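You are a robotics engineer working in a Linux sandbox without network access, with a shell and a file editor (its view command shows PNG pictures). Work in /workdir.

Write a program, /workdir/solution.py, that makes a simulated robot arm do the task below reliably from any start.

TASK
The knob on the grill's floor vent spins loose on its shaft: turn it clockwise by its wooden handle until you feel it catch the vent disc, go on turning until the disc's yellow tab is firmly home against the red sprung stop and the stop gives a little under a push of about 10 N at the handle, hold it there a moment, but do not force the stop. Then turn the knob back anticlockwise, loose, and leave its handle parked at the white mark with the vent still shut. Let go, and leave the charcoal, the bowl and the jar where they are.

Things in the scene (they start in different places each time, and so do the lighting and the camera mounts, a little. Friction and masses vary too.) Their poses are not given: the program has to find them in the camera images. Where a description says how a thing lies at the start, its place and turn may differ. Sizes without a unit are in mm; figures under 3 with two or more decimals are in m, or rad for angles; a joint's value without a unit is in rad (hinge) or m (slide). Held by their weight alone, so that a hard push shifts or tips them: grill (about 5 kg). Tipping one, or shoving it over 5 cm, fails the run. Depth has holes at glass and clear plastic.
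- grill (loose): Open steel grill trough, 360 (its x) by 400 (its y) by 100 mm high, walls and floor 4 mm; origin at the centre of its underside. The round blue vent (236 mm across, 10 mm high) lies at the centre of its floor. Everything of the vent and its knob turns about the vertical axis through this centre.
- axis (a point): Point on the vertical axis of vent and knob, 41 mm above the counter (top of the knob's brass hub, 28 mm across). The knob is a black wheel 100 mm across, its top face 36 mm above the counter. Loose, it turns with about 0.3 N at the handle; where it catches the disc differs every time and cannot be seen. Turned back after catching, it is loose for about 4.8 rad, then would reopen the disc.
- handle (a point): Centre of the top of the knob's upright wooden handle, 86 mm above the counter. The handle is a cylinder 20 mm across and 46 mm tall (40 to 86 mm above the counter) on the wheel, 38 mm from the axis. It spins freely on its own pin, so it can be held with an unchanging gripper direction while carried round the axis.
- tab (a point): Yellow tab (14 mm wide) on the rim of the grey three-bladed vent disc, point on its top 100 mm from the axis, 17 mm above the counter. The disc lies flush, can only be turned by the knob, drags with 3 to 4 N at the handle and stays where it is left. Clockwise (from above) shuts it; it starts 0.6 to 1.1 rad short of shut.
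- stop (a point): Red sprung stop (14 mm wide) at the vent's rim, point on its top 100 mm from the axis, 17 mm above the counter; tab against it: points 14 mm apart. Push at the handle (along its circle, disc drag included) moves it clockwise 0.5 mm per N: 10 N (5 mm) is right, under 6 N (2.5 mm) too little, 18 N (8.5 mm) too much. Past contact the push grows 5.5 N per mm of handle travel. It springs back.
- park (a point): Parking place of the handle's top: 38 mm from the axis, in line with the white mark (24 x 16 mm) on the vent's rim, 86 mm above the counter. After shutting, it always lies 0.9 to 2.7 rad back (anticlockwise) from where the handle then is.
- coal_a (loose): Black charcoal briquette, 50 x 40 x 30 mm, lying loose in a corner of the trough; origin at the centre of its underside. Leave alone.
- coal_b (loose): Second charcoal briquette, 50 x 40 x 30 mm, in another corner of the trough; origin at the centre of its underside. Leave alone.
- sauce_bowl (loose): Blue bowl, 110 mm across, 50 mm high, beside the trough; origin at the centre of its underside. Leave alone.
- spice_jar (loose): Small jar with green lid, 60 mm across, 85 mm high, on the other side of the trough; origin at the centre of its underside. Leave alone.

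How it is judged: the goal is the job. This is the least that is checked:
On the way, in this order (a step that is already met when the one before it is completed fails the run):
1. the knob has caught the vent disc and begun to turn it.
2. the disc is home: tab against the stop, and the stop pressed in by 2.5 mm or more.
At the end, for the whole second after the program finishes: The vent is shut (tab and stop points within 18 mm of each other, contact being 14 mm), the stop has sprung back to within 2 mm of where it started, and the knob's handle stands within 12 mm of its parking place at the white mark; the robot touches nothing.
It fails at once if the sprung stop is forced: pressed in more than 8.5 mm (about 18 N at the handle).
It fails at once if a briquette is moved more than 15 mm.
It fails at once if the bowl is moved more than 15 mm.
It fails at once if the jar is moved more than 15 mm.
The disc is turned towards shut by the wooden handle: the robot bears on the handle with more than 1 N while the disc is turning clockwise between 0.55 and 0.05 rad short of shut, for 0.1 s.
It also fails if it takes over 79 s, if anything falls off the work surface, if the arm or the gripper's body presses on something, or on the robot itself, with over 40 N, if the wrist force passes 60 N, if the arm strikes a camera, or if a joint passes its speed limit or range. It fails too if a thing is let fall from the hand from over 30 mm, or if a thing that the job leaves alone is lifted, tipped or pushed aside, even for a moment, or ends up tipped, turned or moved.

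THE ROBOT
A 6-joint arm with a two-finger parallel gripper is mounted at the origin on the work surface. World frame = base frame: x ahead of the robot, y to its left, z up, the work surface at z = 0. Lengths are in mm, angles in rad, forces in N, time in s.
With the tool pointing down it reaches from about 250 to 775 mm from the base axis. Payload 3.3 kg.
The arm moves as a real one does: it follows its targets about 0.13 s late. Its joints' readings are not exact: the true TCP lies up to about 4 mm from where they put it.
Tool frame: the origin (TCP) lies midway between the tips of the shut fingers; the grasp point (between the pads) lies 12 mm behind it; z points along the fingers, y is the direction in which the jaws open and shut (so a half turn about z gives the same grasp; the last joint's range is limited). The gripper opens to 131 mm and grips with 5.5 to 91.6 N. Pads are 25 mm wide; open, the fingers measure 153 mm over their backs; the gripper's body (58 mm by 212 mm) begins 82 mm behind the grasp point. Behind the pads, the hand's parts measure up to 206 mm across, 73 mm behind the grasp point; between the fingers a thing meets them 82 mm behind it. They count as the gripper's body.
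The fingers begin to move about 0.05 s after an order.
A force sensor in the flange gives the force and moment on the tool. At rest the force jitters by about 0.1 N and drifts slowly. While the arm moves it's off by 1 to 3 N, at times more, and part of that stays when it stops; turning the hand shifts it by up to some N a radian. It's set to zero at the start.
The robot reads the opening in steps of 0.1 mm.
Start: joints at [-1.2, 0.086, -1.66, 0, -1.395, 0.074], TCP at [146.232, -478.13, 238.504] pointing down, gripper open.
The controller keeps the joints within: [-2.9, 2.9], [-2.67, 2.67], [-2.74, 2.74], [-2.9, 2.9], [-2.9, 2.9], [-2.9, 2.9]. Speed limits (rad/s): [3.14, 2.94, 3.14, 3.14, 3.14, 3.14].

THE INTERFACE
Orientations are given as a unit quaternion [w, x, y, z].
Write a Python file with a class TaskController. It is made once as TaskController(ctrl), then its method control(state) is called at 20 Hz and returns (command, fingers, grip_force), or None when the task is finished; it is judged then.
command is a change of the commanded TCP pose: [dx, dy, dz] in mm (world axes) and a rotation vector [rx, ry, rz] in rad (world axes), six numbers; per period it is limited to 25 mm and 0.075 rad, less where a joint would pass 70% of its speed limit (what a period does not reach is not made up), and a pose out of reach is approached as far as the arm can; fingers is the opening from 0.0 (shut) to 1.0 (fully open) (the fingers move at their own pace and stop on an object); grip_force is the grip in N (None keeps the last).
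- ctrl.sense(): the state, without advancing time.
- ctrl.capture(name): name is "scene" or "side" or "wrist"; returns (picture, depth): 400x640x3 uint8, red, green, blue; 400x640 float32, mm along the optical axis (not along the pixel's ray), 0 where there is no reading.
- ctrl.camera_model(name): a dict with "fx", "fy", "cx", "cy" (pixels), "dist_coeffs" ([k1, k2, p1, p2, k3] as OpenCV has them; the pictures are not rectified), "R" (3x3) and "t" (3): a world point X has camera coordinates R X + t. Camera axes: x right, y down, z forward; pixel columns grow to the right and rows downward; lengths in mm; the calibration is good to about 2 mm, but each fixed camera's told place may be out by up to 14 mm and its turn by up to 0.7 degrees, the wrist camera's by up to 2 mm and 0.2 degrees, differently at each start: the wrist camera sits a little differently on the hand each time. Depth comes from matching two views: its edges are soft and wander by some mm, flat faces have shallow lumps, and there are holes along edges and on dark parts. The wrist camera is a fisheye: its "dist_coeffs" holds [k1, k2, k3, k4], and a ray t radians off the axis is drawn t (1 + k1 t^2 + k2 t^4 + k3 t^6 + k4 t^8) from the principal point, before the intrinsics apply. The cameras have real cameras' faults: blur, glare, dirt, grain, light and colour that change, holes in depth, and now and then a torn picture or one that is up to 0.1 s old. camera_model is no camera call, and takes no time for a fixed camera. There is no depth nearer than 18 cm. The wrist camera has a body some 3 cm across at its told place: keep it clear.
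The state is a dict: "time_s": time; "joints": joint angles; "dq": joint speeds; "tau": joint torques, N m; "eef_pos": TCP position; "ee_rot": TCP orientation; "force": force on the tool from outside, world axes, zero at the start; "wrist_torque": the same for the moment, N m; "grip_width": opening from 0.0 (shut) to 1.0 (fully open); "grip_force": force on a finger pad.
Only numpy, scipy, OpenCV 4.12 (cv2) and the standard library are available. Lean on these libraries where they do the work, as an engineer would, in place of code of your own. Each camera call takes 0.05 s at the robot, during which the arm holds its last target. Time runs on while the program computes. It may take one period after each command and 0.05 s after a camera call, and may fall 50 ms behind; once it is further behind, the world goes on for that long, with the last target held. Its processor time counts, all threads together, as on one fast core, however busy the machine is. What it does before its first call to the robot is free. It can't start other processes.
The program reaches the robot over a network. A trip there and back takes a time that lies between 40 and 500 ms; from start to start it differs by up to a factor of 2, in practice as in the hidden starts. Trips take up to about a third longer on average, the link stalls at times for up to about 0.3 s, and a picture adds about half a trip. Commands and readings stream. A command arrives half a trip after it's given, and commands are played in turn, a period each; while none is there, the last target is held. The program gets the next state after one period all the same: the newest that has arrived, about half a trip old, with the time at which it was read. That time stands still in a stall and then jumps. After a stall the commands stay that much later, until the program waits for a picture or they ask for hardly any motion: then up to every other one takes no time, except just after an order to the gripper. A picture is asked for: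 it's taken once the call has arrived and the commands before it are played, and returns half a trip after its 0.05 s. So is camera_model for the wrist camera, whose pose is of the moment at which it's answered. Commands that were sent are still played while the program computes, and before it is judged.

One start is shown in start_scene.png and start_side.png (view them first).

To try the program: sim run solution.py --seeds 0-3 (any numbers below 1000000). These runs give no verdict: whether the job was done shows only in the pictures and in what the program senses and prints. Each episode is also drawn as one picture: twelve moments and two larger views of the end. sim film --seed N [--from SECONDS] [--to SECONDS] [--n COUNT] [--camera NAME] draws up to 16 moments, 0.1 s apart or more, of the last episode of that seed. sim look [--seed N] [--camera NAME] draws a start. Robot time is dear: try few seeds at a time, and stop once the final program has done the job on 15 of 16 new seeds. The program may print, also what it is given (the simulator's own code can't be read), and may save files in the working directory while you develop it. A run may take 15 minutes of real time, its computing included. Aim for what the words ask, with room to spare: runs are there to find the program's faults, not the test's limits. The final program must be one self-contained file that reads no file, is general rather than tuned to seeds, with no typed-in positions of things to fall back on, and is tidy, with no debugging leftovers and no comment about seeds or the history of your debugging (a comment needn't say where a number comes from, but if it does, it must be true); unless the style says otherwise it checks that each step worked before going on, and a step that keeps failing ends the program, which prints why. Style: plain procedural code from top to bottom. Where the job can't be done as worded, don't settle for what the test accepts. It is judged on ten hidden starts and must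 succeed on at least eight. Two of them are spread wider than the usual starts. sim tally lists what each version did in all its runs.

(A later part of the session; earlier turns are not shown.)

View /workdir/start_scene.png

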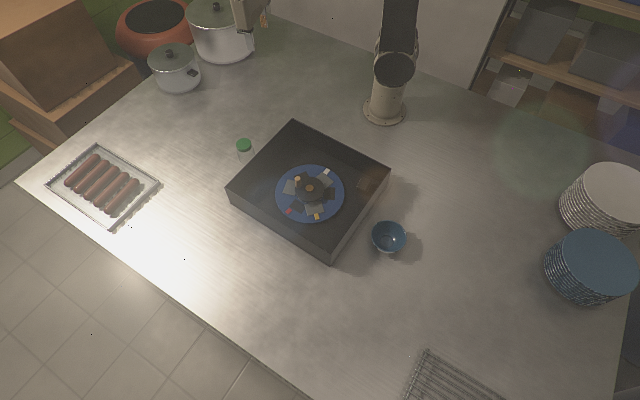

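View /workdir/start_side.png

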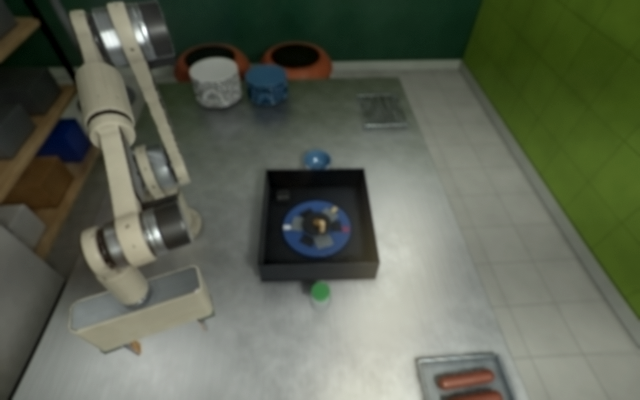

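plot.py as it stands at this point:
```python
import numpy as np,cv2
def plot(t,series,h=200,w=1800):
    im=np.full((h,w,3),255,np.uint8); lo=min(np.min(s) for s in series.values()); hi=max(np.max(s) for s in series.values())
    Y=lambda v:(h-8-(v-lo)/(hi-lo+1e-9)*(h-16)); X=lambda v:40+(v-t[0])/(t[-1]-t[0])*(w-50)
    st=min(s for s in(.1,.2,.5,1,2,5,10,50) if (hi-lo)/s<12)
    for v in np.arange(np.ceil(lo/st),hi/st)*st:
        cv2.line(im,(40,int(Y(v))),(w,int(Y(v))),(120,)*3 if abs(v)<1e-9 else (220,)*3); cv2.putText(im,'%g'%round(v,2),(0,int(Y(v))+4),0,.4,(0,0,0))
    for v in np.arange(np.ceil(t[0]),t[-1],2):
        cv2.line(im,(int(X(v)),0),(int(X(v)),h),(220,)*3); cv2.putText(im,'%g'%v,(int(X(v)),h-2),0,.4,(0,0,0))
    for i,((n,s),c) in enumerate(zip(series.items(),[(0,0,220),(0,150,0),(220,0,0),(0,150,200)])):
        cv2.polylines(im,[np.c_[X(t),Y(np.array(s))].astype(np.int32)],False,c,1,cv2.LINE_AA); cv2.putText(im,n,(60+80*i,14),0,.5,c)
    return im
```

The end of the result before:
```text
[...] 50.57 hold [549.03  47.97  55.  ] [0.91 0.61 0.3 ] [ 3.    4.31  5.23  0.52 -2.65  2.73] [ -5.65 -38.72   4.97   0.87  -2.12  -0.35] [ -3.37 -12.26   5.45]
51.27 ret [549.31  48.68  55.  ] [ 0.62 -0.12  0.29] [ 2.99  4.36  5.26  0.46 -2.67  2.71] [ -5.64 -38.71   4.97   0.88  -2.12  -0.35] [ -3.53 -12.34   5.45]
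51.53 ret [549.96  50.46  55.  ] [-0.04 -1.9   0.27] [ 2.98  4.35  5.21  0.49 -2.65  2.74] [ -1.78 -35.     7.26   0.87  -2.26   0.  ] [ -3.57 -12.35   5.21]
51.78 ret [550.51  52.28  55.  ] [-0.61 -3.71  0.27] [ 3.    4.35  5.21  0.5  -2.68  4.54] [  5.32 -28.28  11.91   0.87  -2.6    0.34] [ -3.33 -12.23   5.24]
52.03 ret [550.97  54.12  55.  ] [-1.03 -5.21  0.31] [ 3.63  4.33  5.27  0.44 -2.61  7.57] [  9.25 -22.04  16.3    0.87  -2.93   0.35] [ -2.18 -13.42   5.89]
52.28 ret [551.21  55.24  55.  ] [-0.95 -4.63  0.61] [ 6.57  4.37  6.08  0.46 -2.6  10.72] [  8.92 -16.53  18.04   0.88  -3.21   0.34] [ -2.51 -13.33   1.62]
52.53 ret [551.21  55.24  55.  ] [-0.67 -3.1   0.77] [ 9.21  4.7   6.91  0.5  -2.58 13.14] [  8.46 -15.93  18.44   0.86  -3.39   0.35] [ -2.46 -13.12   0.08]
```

```bash
cd /workdir; cat > solution.py <<'E'
"""Shut the grill's floor vent by its loose knob, then park the knob's handle at the white mark.

Units are mm, rad, N and s. Angles are taken about the vent's axis, anticlockwise from above,
so shutting lowers them. Whatever moves the robot is a generator of one command per period.
"""
from types import SimpleNamespace

import cv2
import numpy as np
from scipy.ndimage import gaussian_filter1d, uniform_filter1d
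from scipy.optimize import least_squares
from scipy.spatial.transform import Rotation

PERIOD = 0.05
FULL_OPENING = 131.0

# The vent's parts: radii, widths and heights above the counter.
RIM_R, RIM_Z = 118.0, 10.0
HUB_R, HUB_Z = 14.0, 41.0
CRANK_R, HANDLE_R, HANDLE_Z = 38.0, 10.0, 86.0
TAB_R, TAB_WIDTH, TAB_Z = 100.0, 14.0, 17.0
MARK_R, MARK_WIDTH = 106.0, 16.0
CONTACT = TAB_WIDTH / TAB_R     # angle between tab and stop when they touch
MAX_TURN = 6.2                  # the knob's loose play plus the disc's longest way, and a little more

# Hand positions (x and y from the axis, height) from which the wrist camera sees the whole vent.
VIEWPOINTS = [(-10, 0, 250), (-30, 90, 330), (-30, -90, 330)]
HOVER_Z, GRASP_Z = 120.0, 55.0
HAND_YAW = 0.8                  # from the stop; keeps tab and stop in view while the handle is held
OPEN, GRIP = 0.45, 35.0

TURN_SPEED, RETURN_SPEED = 14.0, 18.0
CREEP_GAP = 0.12                # the last part of the way to the stop is made under force control
CATCH_PUSH = 1.9                # between the loose knob's push and the disc's drag
DRAG = (3.0, 4.0)
HOME_PUSH = 10.3
YIELD_RATE, YIELD_ABOVE = 0.12, 1.5     # mm/s per N, and N: how the hand gives way off the circle


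class StepFailed(Exception):
    """A step did not work; the text says why."""


# ---------------------------------------------------------------- geometry

def unit(angle):
    return np.stack([np.cos(angle), np.sin(angle)], -1)


def bearing(vector):
    return np.arctan2(vector[1], vector[0])


def wrap(angle):
    return (angle + np.pi) % (2 * np.pi) - np.pi


def grid(centre, half, step):
    offsets = np.arange(-half, half + step / 2, step)
    return np.dstack(np.meshgrid(centre[0] + offsets, centre[1] + offsets))


def pointing_down(yaw):
    return Rotation.from_euler("xz", [np.pi, yaw])


def smooth_steps(duration):
    """Shares of a move, one per period, that start and end gently."""
    count = max(int(np.ceil(duration / PERIOD)), 6)
    ramp = np.minimum(np.arange(1, count + 1), np.arange(count, 0, -1))
    speed = np.minimum(ramp, max(count // 5, 3))
    return speed / speed.sum()


# ---------------------------------------------------------------- vision

def take_view(ctrl, name):
    picture, _ = ctrl.capture(name)
    return picture.astype(np.float32), ctrl.camera_model(name)


def project(camera, xy, z):
    """Pixels of the world points xy at height z."""
    points = np.column_stack([xy.reshape(-1, 2), np.full(xy.size // 2, z)]) @ camera["R"].T + camera["t"]
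    matrix = np.array([[camera["fx"], 0, camera["cx"]], [0, camera["fy"], camera["cy"]], [0, 0, 1.0]])
    lens = np.asarray(camera["dist_coeffs"], float)
    if len(lens) == 4:
        pixels = cv2.fisheye.distortPoints((points[:, :2] / points[:, 2:])[None], matrix, lens)
    else:
        pixels = cv2.projectPoints(points, np.zeros(3), np.zeros(3), matrix, lens)[0]
    return pixels.reshape(xy.shape).astype(np.float32)


def sample(view, xy, z):
    """Colours of a two-dimensional array of world points xy at height z."""
    picture, camera = view
    return cv2.remap(picture, project(camera, xy, z), None, cv2.INTER_LINEAR, borderMode=cv2.BORDER_REPLICATE)


def warmth(rgb):
    return (rgb[..., 0] - rgb[..., 2]) / (rgb.sum(-1) + 30)


def redness(rgb):
    return (rgb[..., 0] - rgb[..., 1]) / (rgb.sum(-1) + 30)


def yellowness(rgb):
    return (rgb[..., :2].min(-1) - rgb[..., 2]) / (rgb.sum(-1) + 30)


def whiteness(rgb):
    return np.log(rgb.min(-1) + 10) / 3


def find_blue_ring(view, centre, half, step):
    """Rough centre of the vent's blue ring in a square of the counter, and how well it matches."""
    xy = grid(centre, half, step)
    radius = np.linalg.norm(grid((0, 0), 150, step), axis=-1)
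    ring = ((radius > 80) & (radius < RIM_R)).astype(np.float32)
    scores = cv2.matchTemplate(-warmth(sample(view, xy, RIM_Z)), ring, cv2.TM_CCOEFF_NORMED)
    _, score, _, (column, row) = cv2.minMaxLoc(scores)
    return xy[row + len(ring) // 2, column + len(ring) // 2], score


def fit_circle(view, centre, radius, z, span, angles=np.radians(np.arange(0, 360, 5))):
    """Centre of the circle whose edge lies within span of the given one, or None if there is none."""
    rays = unit(angles)
    radii = radius + np.arange(-span, span + 0.01, 0.25)
    for _ in range(2):
        colours = sample(view, centre + rays[:, None] * radii[:, None], z)
        slope = np.linalg.norm(gaussian_filter1d(colours, 2, axis=1, order=1), axis=-1)
        edge = centre + rays * radii[slope.argmax(1), None]
        fit = least_squares(lambda c: np.linalg.norm(edge - c[:2], axis=1) - c[2], [*centre, radius],
                            loss="cauchy", f_scale=0.4)
        centre = fit.x[:2]
    return centre if np.mean(np.abs(fit.fun) < 1.0) > 0.6 and abs(fit.x[2] - radius) < 0.7 * span else None


def find_axis(view, guess):
    """The centre of the hub, provided that it agrees with the centre of the vent's rim."""
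    rim = fit_circle(view, find_blue_ring(view, guess, 240, 3)[0], RIM_R, RIM_Z, 7)
    hub = None if rim is None else fit_circle(view, rim, HUB_R, HUB_Z, 4)
    return hub if hub is not None and np.linalg.norm(hub - rim) < 3 else None


def find_handle(view, axis):
    """Angle of the handle, from its wood colour and then the far edge of its top; None if not seen."""
    angles = np.arange(0, 2 * np.pi, 0.02)
    tops = axis + CRANK_R * unit(angles)
    wood = warmth(sample(view, tops[:, None] + grid((0, 0), 6, 2).reshape(-1, 2), HANDLE_Z)).mean(1)
    rough = angles[wood.argmax()]

    camera = view[1]
    eye = -camera["R"].T @ camera["t"]
    far_side = bearing(tops[wood.argmax()] - eye[:2]) + np.linspace(-1.7, 1.7, 35)
    tops = axis + CRANK_R * unit(rough + np.arange(-0.35, 0.35, 0.01))
    inside, outside = (sample(view, tops[:, None] + r * unit(far_side), HANDLE_Z)
                       for r in (HANDLE_R - 1.5, HANDLE_R + 1))
    outline = np.sqrt(np.linalg.norm(inside - outside, axis=-1)).mean(1)
    top = fit_circle(view, tops[outline.argmax()], HANDLE_R - 0.4, HANDLE_Z, 2, far_side)
    if top is None or abs(np.linalg.norm(top - axis) - CRANK_R) > 2.5:
        return None
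    return bearing(top - axis)


def find_patch(view, axis, colour, radius, width, z, start, end):
    """Angle, between start and end, of a coloured patch on the vent's rim; None if none stands out."""
    step = 0.004
    size = int(width / radius / step) | 1
    angles = np.arange(start - 2 * size * step, end + 2 * size * step, step)
    radii = radius + np.arange(-6.0, 7.0, 2.0)
    profile = np.median(colour(sample(view, axis + unit(angles)[:, None] * radii[:, None], z)), axis=1)
    flank = uniform_filter1d(profile, size // 2)
    contrast = uniform_filter1d(profile, size) - np.maximum(np.roll(flank, size), np.roll(flank, -size))
    best = 2 * size + contrast[2 * size:-2 * size].argmax()

    column, row = project(view[1], axis + radius * unit(angles[best]), z)
    rows, columns = view[0].shape[:2]
    if contrast[best] < 0.06 or not (0 <= row < rows and 0 <= column < columns):
        return None
    slope = gaussian_filter1d(profile, 2, order=1)
    near = best + np.arange(-(size // 3), size // 3 + 1)
    edges = slope[near - size // 2] - slope[near + size // 2]
    return np.average(angles[near], weights=np.maximum(edges - edges.max() / 2, 1e-9))


def find_stop(view, axis, start=-np.pi, end=np.pi):
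    return find_patch(view, axis, redness, TAB_R, TAB_WIDTH, TAB_Z, start, end)


def find_gap(view, axis, stop, widest):
    """The angle that the disc is short of shut; None if the tab is not seen."""
    tab = find_patch(view, axis, yellowness, TAB_R, TAB_WIDTH, TAB_Z, stop + 0.11, stop + CONTACT + widest)
    return None if tab is None else tab - stop - CONTACT


def read_vent(view, guess):
    """Everything about the vent from one wrist picture, or None if a part is not seen."""
    axis = find_axis(view, guess)
    stop = None if axis is None else find_stop(view, axis)
    if stop is None:
        return None
    gap = find_gap(view, axis, stop, 1.4)
    handle = find_handle(view, axis)
    if gap is None or handle is None:
        return None
    park = find_patch(view, axis, whiteness, MARK_R, MARK_WIDTH, RIM_Z, stop + gap + 0.4, stop + 2 * np.pi - 0.25)
    return None if park is None else SimpleNamespace(axis=axis, stop=stop, gap=gap, handle=handle, park=park)


# ---------------------------------------------------------------- free motion

def command(arm, position, turn=(0, 0, 0)):
    change = np.r_[position - arm.position, turn]
    arm.position = np.array(position, float)
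    return change, arm.fingers, GRIP


def hold(arm, seconds):
    for _ in range(round(seconds / PERIOD)):
        yield command(arm, arm.position)


def settle(arm):
    """Wait until the delayed readings show the arm at rest at its target."""
    yield from hold(arm, 0.3)
    for _ in range(60):
        if np.linalg.norm(arm.state["eef_pos"] - arm.position) < 7 and np.abs(arm.state["dq"]).max() < 0.01:
            return
        yield command(arm, arm.position)
    raise StepFailed("the arm did not come to rest at its target")


def move(arm, position, rotation=None, speed=220.0, max_force=np.inf):
    """Go in a straight line and settle; gives up early, returning False, if the force changes too much."""
    rotation = arm.rotation if rotation is None else rotation
    shift = np.asarray(position) - arm.position
    turn = (rotation * arm.rotation.inv()).as_rotvec()
    arm.rotation = rotation
    force = arm.state["force"]
    for share in smooth_steps(max(np.linalg.norm(shift) / speed, np.linalg.norm(turn) / 0.7)):
        if np.linalg.norm(arm.state["force"] - force) > max_force:
            return False
        yield command(arm, arm.position + share * shift, share * turn)
    yield from settle(arm)
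    return True


def let_go(arm):
    """Open the fingers and rise clear of the handle."""
    arm.fingers = OPEN
    yield from hold(arm, 0.5)
    for _ in range(40):
        if arm.state["grip_width"] > OPEN - 0.08:
            break
        yield command(arm, arm.position)
    if arm.position[2] < HOVER_Z:
        yield from move(arm, [*arm.position[:2], HOVER_Z], speed=90.0)


# ---------------------------------------------------------------- carrying the handle

def handle_angle(arm, knob):
    """Measured angle of the held handle, counted on through full turns like the commanded one."""
    return knob.angle + wrap(bearing(arm.state["eef_pos"][:2] - knob.axis) - knob.angle)


def handle_forces(arm, knob):
    """The hand's clockwise push on the handle, and the outward and upward forces on the hand."""
    force = arm.state["force"] - knob.tare
    angle = handle_angle(arm, knob)
    return force[:2] @ unit(angle + np.pi / 2), force[:2] @ unit(angle), force[2]


def holds_handle(arm):
    return abs(arm.state["grip_width"] * FULL_OPENING - 2 * HANDLE_R) < 3 and arm.state["grip_force"] > GRIP / 2


def carry(arm, knob, turn):
    """One period's command along the handle's circle, giving way to forces across it."""
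    if not holds_handle(arm):
        raise StepFailed("the handle slipped out of the fingers")
    push, *across = handle_forces(arm, knob)
    if np.linalg.norm(across) > 35:
        raise StepFailed("the knob binds")
    outward, upward = YIELD_RATE * PERIOD * (across - np.clip(across, -YIELD_ABOVE, YIELD_ABOVE))
    knob.centre += np.r_[outward * unit(handle_angle(arm, knob)), upward]
    knob.angle += turn
    knob.felt.append((handle_angle(arm, knob), push))
    return command(arm, knob.centre + np.r_[CRANK_R * unit(knob.angle), 0])


def swing(arm, knob, turn, speed):
    """Carry the handle through an angle in which nothing but the disc's drag should be met."""
    for share in smooth_steps(abs(turn) * CRANK_R / speed):
        if -np.sign(turn) * handle_forces(arm, knob)[0] > HOME_PUSH:
            raise StepFailed("the knob met something firm too early")
        yield carry(arm, knob, share * turn)
    for _ in range(6):
        yield carry(arm, knob, 0.0)
    yield from settle(arm)


def felt_drag(knob):
    """The angle turned since the push stepped up to the disc's drag, and the push over the last of it."""
    angles, pushes = np.array(knob.felt).T
    excess = np.clip(pushes[1:] - CATCH_PUSH, -1.5, 1.5) * -np.diff(angles)
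    catch = np.r_[0, np.cumsum(excess)].argmin()
    return angles[catch] - angles[-1], np.median(pushes[angles <= angles[-1] + 0.15])


# ---------------------------------------------------------------- the steps of the job

def locate_grill(ctrl):
    """Rough place of the vent's axis from the fixed cameras, searched over the arm's reach."""
    for name in ("scene", "side", "scene", "side"):
        guess, score = find_blue_ring(take_view(ctrl, name), (500, 0), 480, 6)
        if score > 0.45:
            return guess
    raise StepFailed("the fixed cameras do not show the blue vent")


def survey(arm, guess):
    """Measure the vent with the wrist camera, changing the viewpoint if glare hides a part."""
    arm.fingers = 1.0
    for x, y, z in VIEWPOINTS:
        yield from move(arm, [guess[0] + x, guess[1] + y, z], pointing_down(0.0))
        for _ in range(2):
            vent = read_vent(take_view(arm.ctrl, "wrist"), guess)
            if vent is not None:
                return vent
    raise StepFailed("the wrist camera does not show all of hub, handle, tab, stop and mark")


def grasp(arm, vent):
    """Take the handle from above, looking again after a miss. Returns the vent as last seen and the knob."""
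    for _ in range(3):
        spot = vent.axis + CRANK_R * unit(vent.handle)
        arm.fingers = OPEN
        yield from move(arm, [*spot, HOVER_Z], pointing_down(np.clip(vent.stop + HAND_YAW, -2.0, 2.0)))
        if (yield from move(arm, [*spot, GRASP_Z], speed=50.0, max_force=12.0)):
            readings = []
            for _ in range(8):
                yield command(arm, arm.position)
                readings.append(arm.state["force"])
            arm.fingers = 0.0
            for _ in range(50):
                yield command(arm, arm.position)
                if holds_handle(arm):
                    return vent, SimpleNamespace(axis=vent.axis, centre=np.r_[vent.axis, GRASP_Z],
                                                 angle=vent.handle, tare=np.mean(readings, 0), felt=[])
        yield from let_go(arm)
        vent = yield from survey(arm, vent.axis)
    raise StepFailed("could not take hold of the handle")


def turn_near_stop(arm, knob, vent):
    """Turn clockwise through the catch until the tab is nearly at the stop.

    No swing is longer than the gap still open, so the stop is safe wherever the knob catches.
    The gap is known by feel, and by sight too whenever the tab shows in the picture.
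    """
    gap = vent.gap
    while gap > CREEP_GAP + 0.06:
        if vent.handle - knob.angle > MAX_TURN:
            raise StepFailed("the knob does not catch the disc")
        yield from swing(arm, knob, CREEP_GAP - gap, TURN_SPEED)
        view = take_view(arm.ctrl, "wrist")
        felt = vent.gap - felt_drag(knob)[0]
        seen = find_gap(view, vent.axis, vent.stop, vent.gap + 0.1)
        gap = felt if seen is None else min(seen, vent.gap)
    print(f"caught the disc; tab {gap:.2f} rad from the stop (by feel {felt:.2f})")


def press_home(arm, knob):
    """Creep on clockwise until the push on the stop is right, and hold it there."""
    drag = felt_drag(knob)[1]
    bias = drag - np.clip(drag, *DRAG)
    start, last_time, held = knob.angle, None, 0.0
    while held < 1.0:
        push = np.median([force for _, force in knob.felt[-3:]]) - bias
        if start - knob.angle > CREEP_GAP + 0.45:
            raise StepFailed("the stop was not felt where it should be")
        if push > HOME_PUSH + 4:
            speed = -4.0
        elif push > HOME_PUSH - 0.5 or (held > 0 and push > HOME_PUSH - 1.5):
            speed = 0.0
            held += PERIOD
        elif arm.state["time_s"] == last_time:      # the link has stalled: do not push on blindly
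            speed = 0.0
        else:
            speed = np.clip(0.27 * (HOME_PUSH - push), 0.4, 1.8)
        last_time = arm.state["time_s"]
        yield carry(arm, knob, -speed * PERIOD / CRANK_R)
    print(f"held the tab home with {push:.1f} N")


def park_handle(arm, knob, park, turn):
    """Carry the handle through about this angle to the mark, make up what is missing, and let go."""
    goal = handle_angle(arm, knob) + turn
    goal += wrap(park - goal)
    yield from swing(arm, knob, goal - knob.angle, RETURN_SPEED)
    missing = goal - handle_angle(arm, knob)
    if abs(missing) * CRANK_R > 3:
        yield from swing(arm, knob, missing, RETURN_SPEED)
    yield from let_go(arm)


def shut_vent(arm):
    vent = yield from survey(arm, locate_grill(arm.ctrl))
    print(f"vent at {vent.axis.round()}, {vent.gap:.2f} rad short of shut")
    vent, knob = yield from grasp(arm, vent)
    yield from turn_near_stop(arm, knob, vent)
    yield from press_home(arm, knob)
    yield from park_handle(arm, knob, vent.park, 1.8)

    for tries_left in (1, 0):
        vent = yield from survey(arm, vent.axis)
        if vent.gap * TAB_R > 4:
            raise StepFailed(f"the tab stands {vent.gap * TAB_R:.1f} mm off the stop")
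        off_mark = wrap(vent.park - vent.handle)
        if abs(off_mark) * CRANK_R < 7:
            print(f"done: vent shut, handle {abs(off_mark) * CRANK_R:.1f} mm from its parking place")
            return
        if tries_left:
            vent, knob = yield from grasp(arm, vent)
            yield from park_handle(arm, knob, vent.park, off_mark)
    raise StepFailed("the handle does not stay at the mark")


def run(arm):
    arm.position = np.array(arm.state["eef_pos"], float)
    arm.rotation = Rotation.from_quat(np.roll(arm.state["ee_rot"], -1))
    try:
        yield from shut_vent(arm)
    except StepFailed as reason:
        print(f"giving up: {reason}")
        try:
            yield from let_go(arm)
        except StepFailed as second_reason:
            print(f"could not withdraw: {second_reason}")


class TaskController:
    def __init__(self, ctrl):
        self.arm = SimpleNamespace(ctrl=ctrl, state=None, position=None, rotation=None, fingers=1.0)
        self.steps = run(self.arm)

    def control(self, state):
        self.arm.state = state
        return next(self.steps, None)
E
cat > hook.py <<'E'

# ---- development logging
import pickle,time as _t
_L=[];_V=[];_K=[]
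_tv=take_view
def take_view(ctrl,name):
    v=_tv(ctrl,name); _V.append((name,v[0].astype(np.uint8),v[1],ctrl.sense()['time_s'])); return v
_fg=find_gap
def find_gap(view,axis,stop,widest):
    g=_fg(view,axis,stop,widest)
    print('   t %.1f seen'%_V[-1][3],g and round(g,3),'stop',np.round(find_stop(view,axis,stop-.1,stop+.1) or np.nan,3), 'felt',np.round(felt_drag(_K[-1]),2) if _K and _K[-1].felt else '')
    return g
_g=grasp
def grasp(arm,vent):
    v,k=yield from _g(arm,vent); _K.append(k); print('   grasp t %.1f handle %.2f park %.2f stop %.3f'%(arm.state['time_s'],v.handle,v.park,v.stop)); return v,k
_ph=press_home
def press_home(arm,knob):
    s0=find_stop((_V[-1][1].astype(np.float32),_V[-1][2]),knob.axis); t=arm.state['time_s']
    yield from _ph(arm,knob)
    v=take_view(arm.ctrl,'wrist'); s1=find_stop(v,knob.axis)
    print('   press %.1f s, peak %.1f N, stop moved'%(arm.state['time_s']-t,max(f for _,f in knob.felt)), None if s0 is None or s1 is None else round((s0-s1)*100,1),'angle %.2f'%knob.angle,'centre shift',(knob.centre-np.r_[knob.axis,GRASP_Z]).round(1))
_TC=TaskController
class TaskController(_TC):
    def control(s,st):
        r=_TC.control(s,st)
        if _K and s.arm.fingers==0: _L.append((st['time_s'],*handle_forces(s.arm,_K[-1]),38*(handle_angle(s.arm,_K[-1])-_K[-1].angle),np.linalg.norm(st['eef_pos'][:2]-_K[-1].axis)-38,st['eef_pos'][2]-GRASP_Z))
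        if r is None: pickle.dump((_L,_V),open('/workdir/d/r_%d.pkl'%_t.time_ns(),'wb'))
        return r
E
cat > show.py <<'E'
import sys,glob,pickle,numpy as np,cv2
from plot import plot
n=int(sys.argv[1]);P=[];I=[]
for f in sorted(glob.glob('d/r_*'))[-n:]:
    L,V=pickle.load(open(f,'rb')); L=np.array(L); W=[v[1] for v in V if v[0]=='wrist']
    I.append(np.hstack([cv2.resize(W[min(max(i,-len(W)),len(W)-1)],(400,250)) for i in (0,1,-3,-2,-1)]))
    if len(L): P+=[plot(L[:,0],dict(Ft=L[:,1],Fr=L[:,2],Fz=L[:,3]),260),plot(L[:,0],dict(lag=np.clip(L[:,4],-4,6),r=L[:,5],z=L[:,6]),110)]
cv2.imwrite('o.png',np.vstack(I)[...,::-1]);cv2.imwrite('o2.png',np.vstack(P))
E
cat solution.py hook.py > dev.py; sim run dev.py --seeds 0-3; python3 show.py 4
```

View /workdir/o2.png

```text
seed 0: ran (36.71 s)
  peaks (forces smoothed over 0.04 s; joint_speed as a share of its limit): {'wrist_N': 17.85, 'joint_speed': 0.28}
  printed:
       t 3.9 seen 1.082 stop -0.02 felt 
    vent at [514.  63.], 1.08 rad short of shut
       grasp t 8.0 handle -1.47 park 3.26 stop -0.020
       t 11.7 seen None stop -0.036 felt [0.   0.67]
       t 15.3 seen None stop nan felt [0.33 3.56]
       t 18.1 seen None stop -0.035 felt [1.   3.53]
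    caught the disc; tab 0.09 rad from the stop (by feel 0.09)
    held the tab home with 9.7 N
       press 10.3 s, peak 10.1 N, stop moved None angle -4.29 centre shift [1.1 0.6 0.2]
       t 35.3 seen 0.014 stop -0.027 felt [0.   3.87]
    done: vent shut, handle 0.1 mm from its parking place
seed 1: ran (39.83 s)
  peaks (forces smoothed over 0.04 s; joint_speed as a share of its limit): {'wrist_N': 18.14, 'joint_speed': 0.27}
  printed:
       t 4.2 seen 0.72 stop 0.123 felt 
    vent at [588. 118.], 0.72 rad short of shut
       grasp t 8.5 handle -1.52 park 3.41 stop 0.123
       t 11.1 seen None stop 0.113 felt [0.   0.51]
       t 13.7 seen None stop 0.106 felt [0.   0.44]
       t 16.2 seen 0.726 stop 0.107 felt [0.   0.56]
       t 18.8 seen 0.345 stop 0.094 felt [0.4  3.19]
       t 20.4 seen 0.127 stop 0.093 felt [0.62 3.49]
    caught the disc; tab 0.13 rad from the stop (by feel 0.10)
    held the tab home with 10.0 N
       press 10.4 s, peak 10.1 N, stop moved 4.5 angle -4.41 centre shift [2.2 0.1 0.1]
       t 38.5 seen 0.011 stop 0.116 felt [-0.7   3.64]
    done: vent shut, handle 0.2 mm from its parking place
seed 2: ran (34.38 s)
  peaks (forces smoothed over 0.04 s; joint_speed as a share of its limit): {'wrist_N': 11.1, 'joint_speed': 0.24}
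  printed:
       t 3.7 seen 0.926 stop -0.404 felt 
    vent at [616. -58.], 0.93 rad short of shut
       grasp t 7.4 handle 3.04 park 2.88 stop -0.404
       t 10.6 seen 0.926 stop -0.403 felt [0.   0.49]
       t 13.7 seen 0.38 stop -0.415 felt [0.55 3.58]
       t 15.4 seen 0.105 stop -0.413 felt [0.82 3.61]
    caught the disc; tab 0.11 rad from the stop (by feel 0.11)
    held the tab home with 9.0 N
       press 9.7 s, peak 10.0 N, stop moved 4.8 angle 0.93 centre shift [0.3 0.5 0.4]
       t 33.0 seen 0.015 stop -0.411 felt [-0.88  3.52]
    done: vent shut, handle 2.2 mm from its parking place
seed 3: ran (41.12 s)
  peaks (forces smoothed over 0.04 s; joint_speed as a share of its limit): {'wrist_N': 15.56, 'joint_speed': 0.27}
  printed:
       t 3.2 seen 1.1 stop 0.145 felt 
    vent at [522. -72.], 1.10 rad short of shut
       grasp t 7.5 handle -1.92 park 3.42 stop 0.145
       t 11.0 seen 1.106 stop 0.143 felt [0.   0.72]
       t 14.5 seen 1.105 stop 0.143 felt [0.   0.64]
       t 18.1 seen 0.666 stop 0.131 felt [0.45 3.39]
       t 20.4 seen 0.154 stop 0.132 felt [0.95 3.1 ]
    caught the disc; tab 0.15 rad from the stop (by feel 0.15)
    held the tab home with 9.8 N
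       press 9.1 s, peak 10.1 N, stop moved 4.4 angle -5.62 centre shift [ 0.1 -0.5  1. ]
       t 39.8 seen 0.012 stop 0.14 felt [-1.56  3.13]
    done: vent shut, handle 0.0 mm from its parking place
seed 0 drawn, picture: /workdir/pics/film_15_0.png
seed 1 drawn, picture: /workdir/pics/film_15_1.png
seed 2 drawn, picture: /workdir/pics/film_15_2.png
seed 3 drawn, picture: /workdir/pics/film_15_3.png
4 run
```

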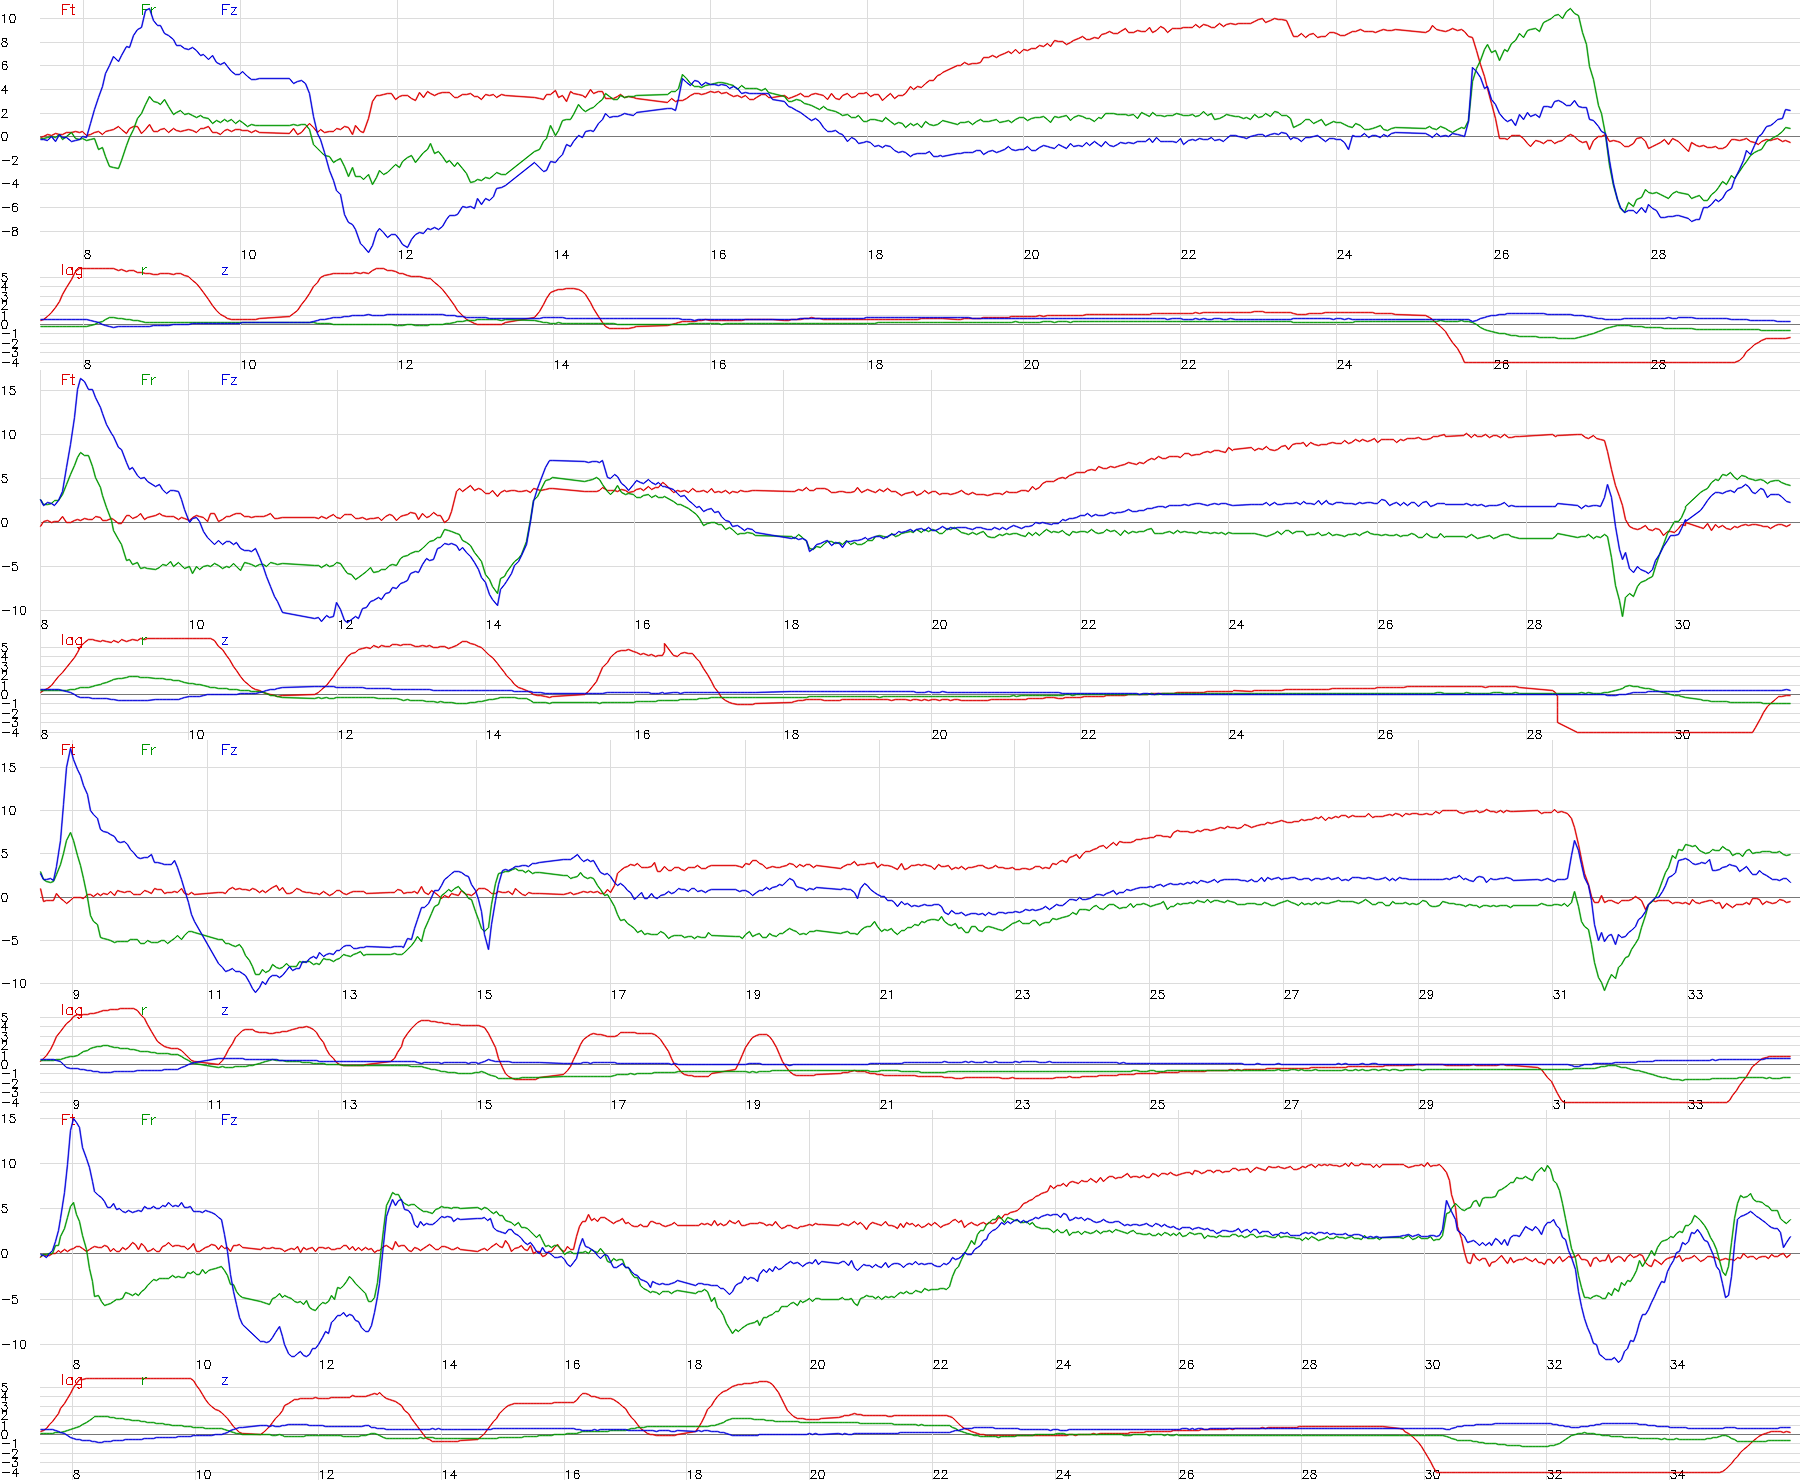

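View /workdir/pics/film_15_2.png

View /workdir/o.png

```bash
cd /workdir; cat > v6.py <<'E'
import glob,pickle,sys,numpy as np
from solution import *
np.set_printoptions(precision=2,suppress=True)
for f in sorted(glob.glob('d/r_*'))[-int(sys.argv[1]):]:
    L,V=pickle.load(open(f,'rb')); V=[(v[0],(v[1].astype(np.float32),v[2])) for v in V]
    g,s=find_blue_ring(V[0][1],(500,0),480,6)
    W=[v[1] for v in V if v[0]=='wrist']
    a,b=read_vent(W[0],g),read_vent(W[-1],g)
    if a and b: print(round(s,2),a.axis-g,'axis moved',b.axis-a.axis,'park %.3f stop-park %.3f'%(b.park-a.park,(b.stop-b.park)-(a.stop-a.park)),'gap %.3f'%b.gap)
    else: print(f,a,b)
E
python3 v6.py 4
```

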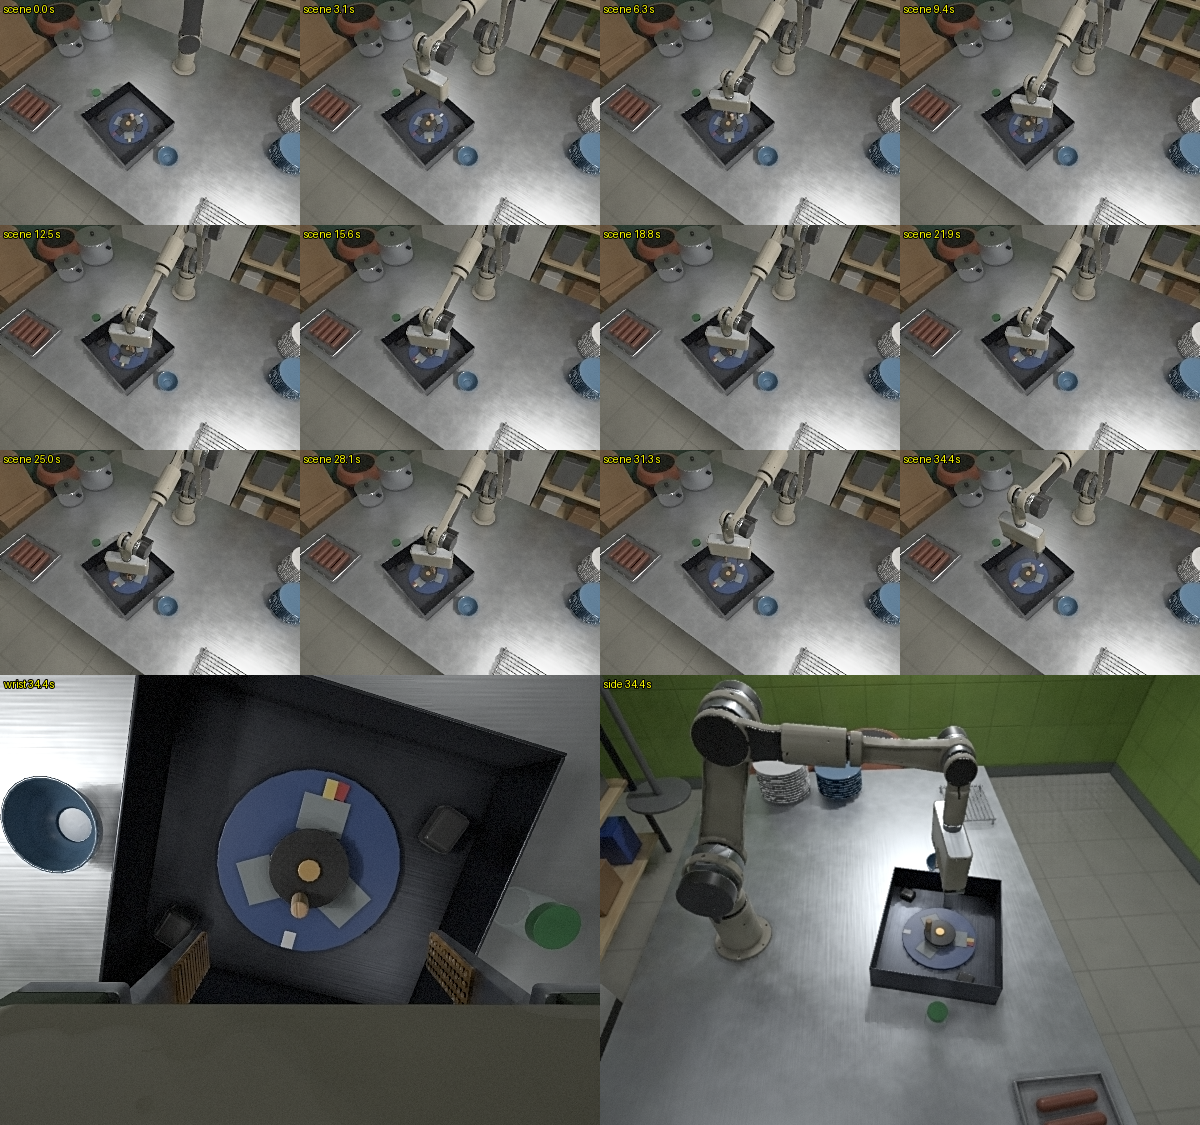

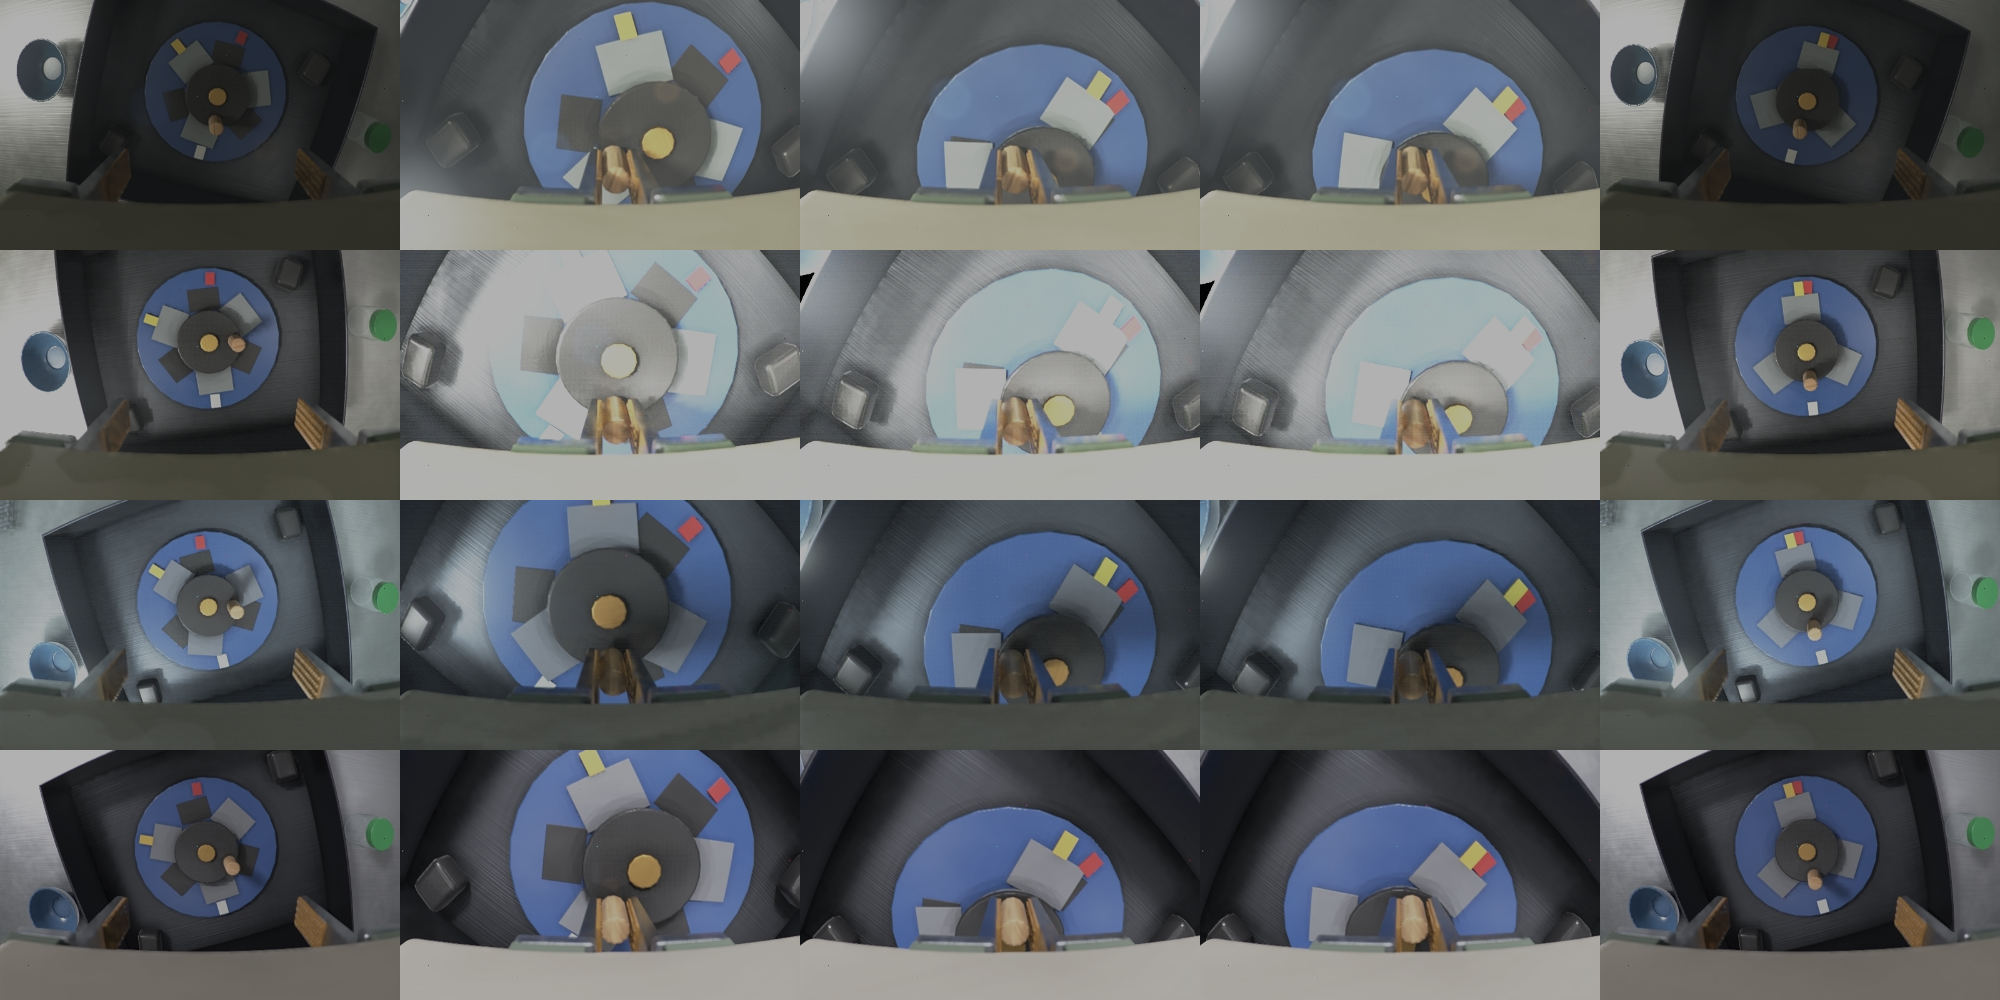

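```text
0.65 [  7.86 -16.45] axis moved [ 0.78 -0.52] park -0.003 stop-park -0.005 gap 0.015
0.66 [14.15 -3.37] axis moved [-0.39  0.55] park -0.002 stop-park -0.006 gap 0.014
0.67 [-8.36 -2.41] axis moved [-0.97 -0.28] park 0.001 stop-park -0.008 gap 0.011
0.69 [-2.21  0.16] axis moved [0.08 0.11] park 0.000 stop-park -0.005 gap 0.012
```

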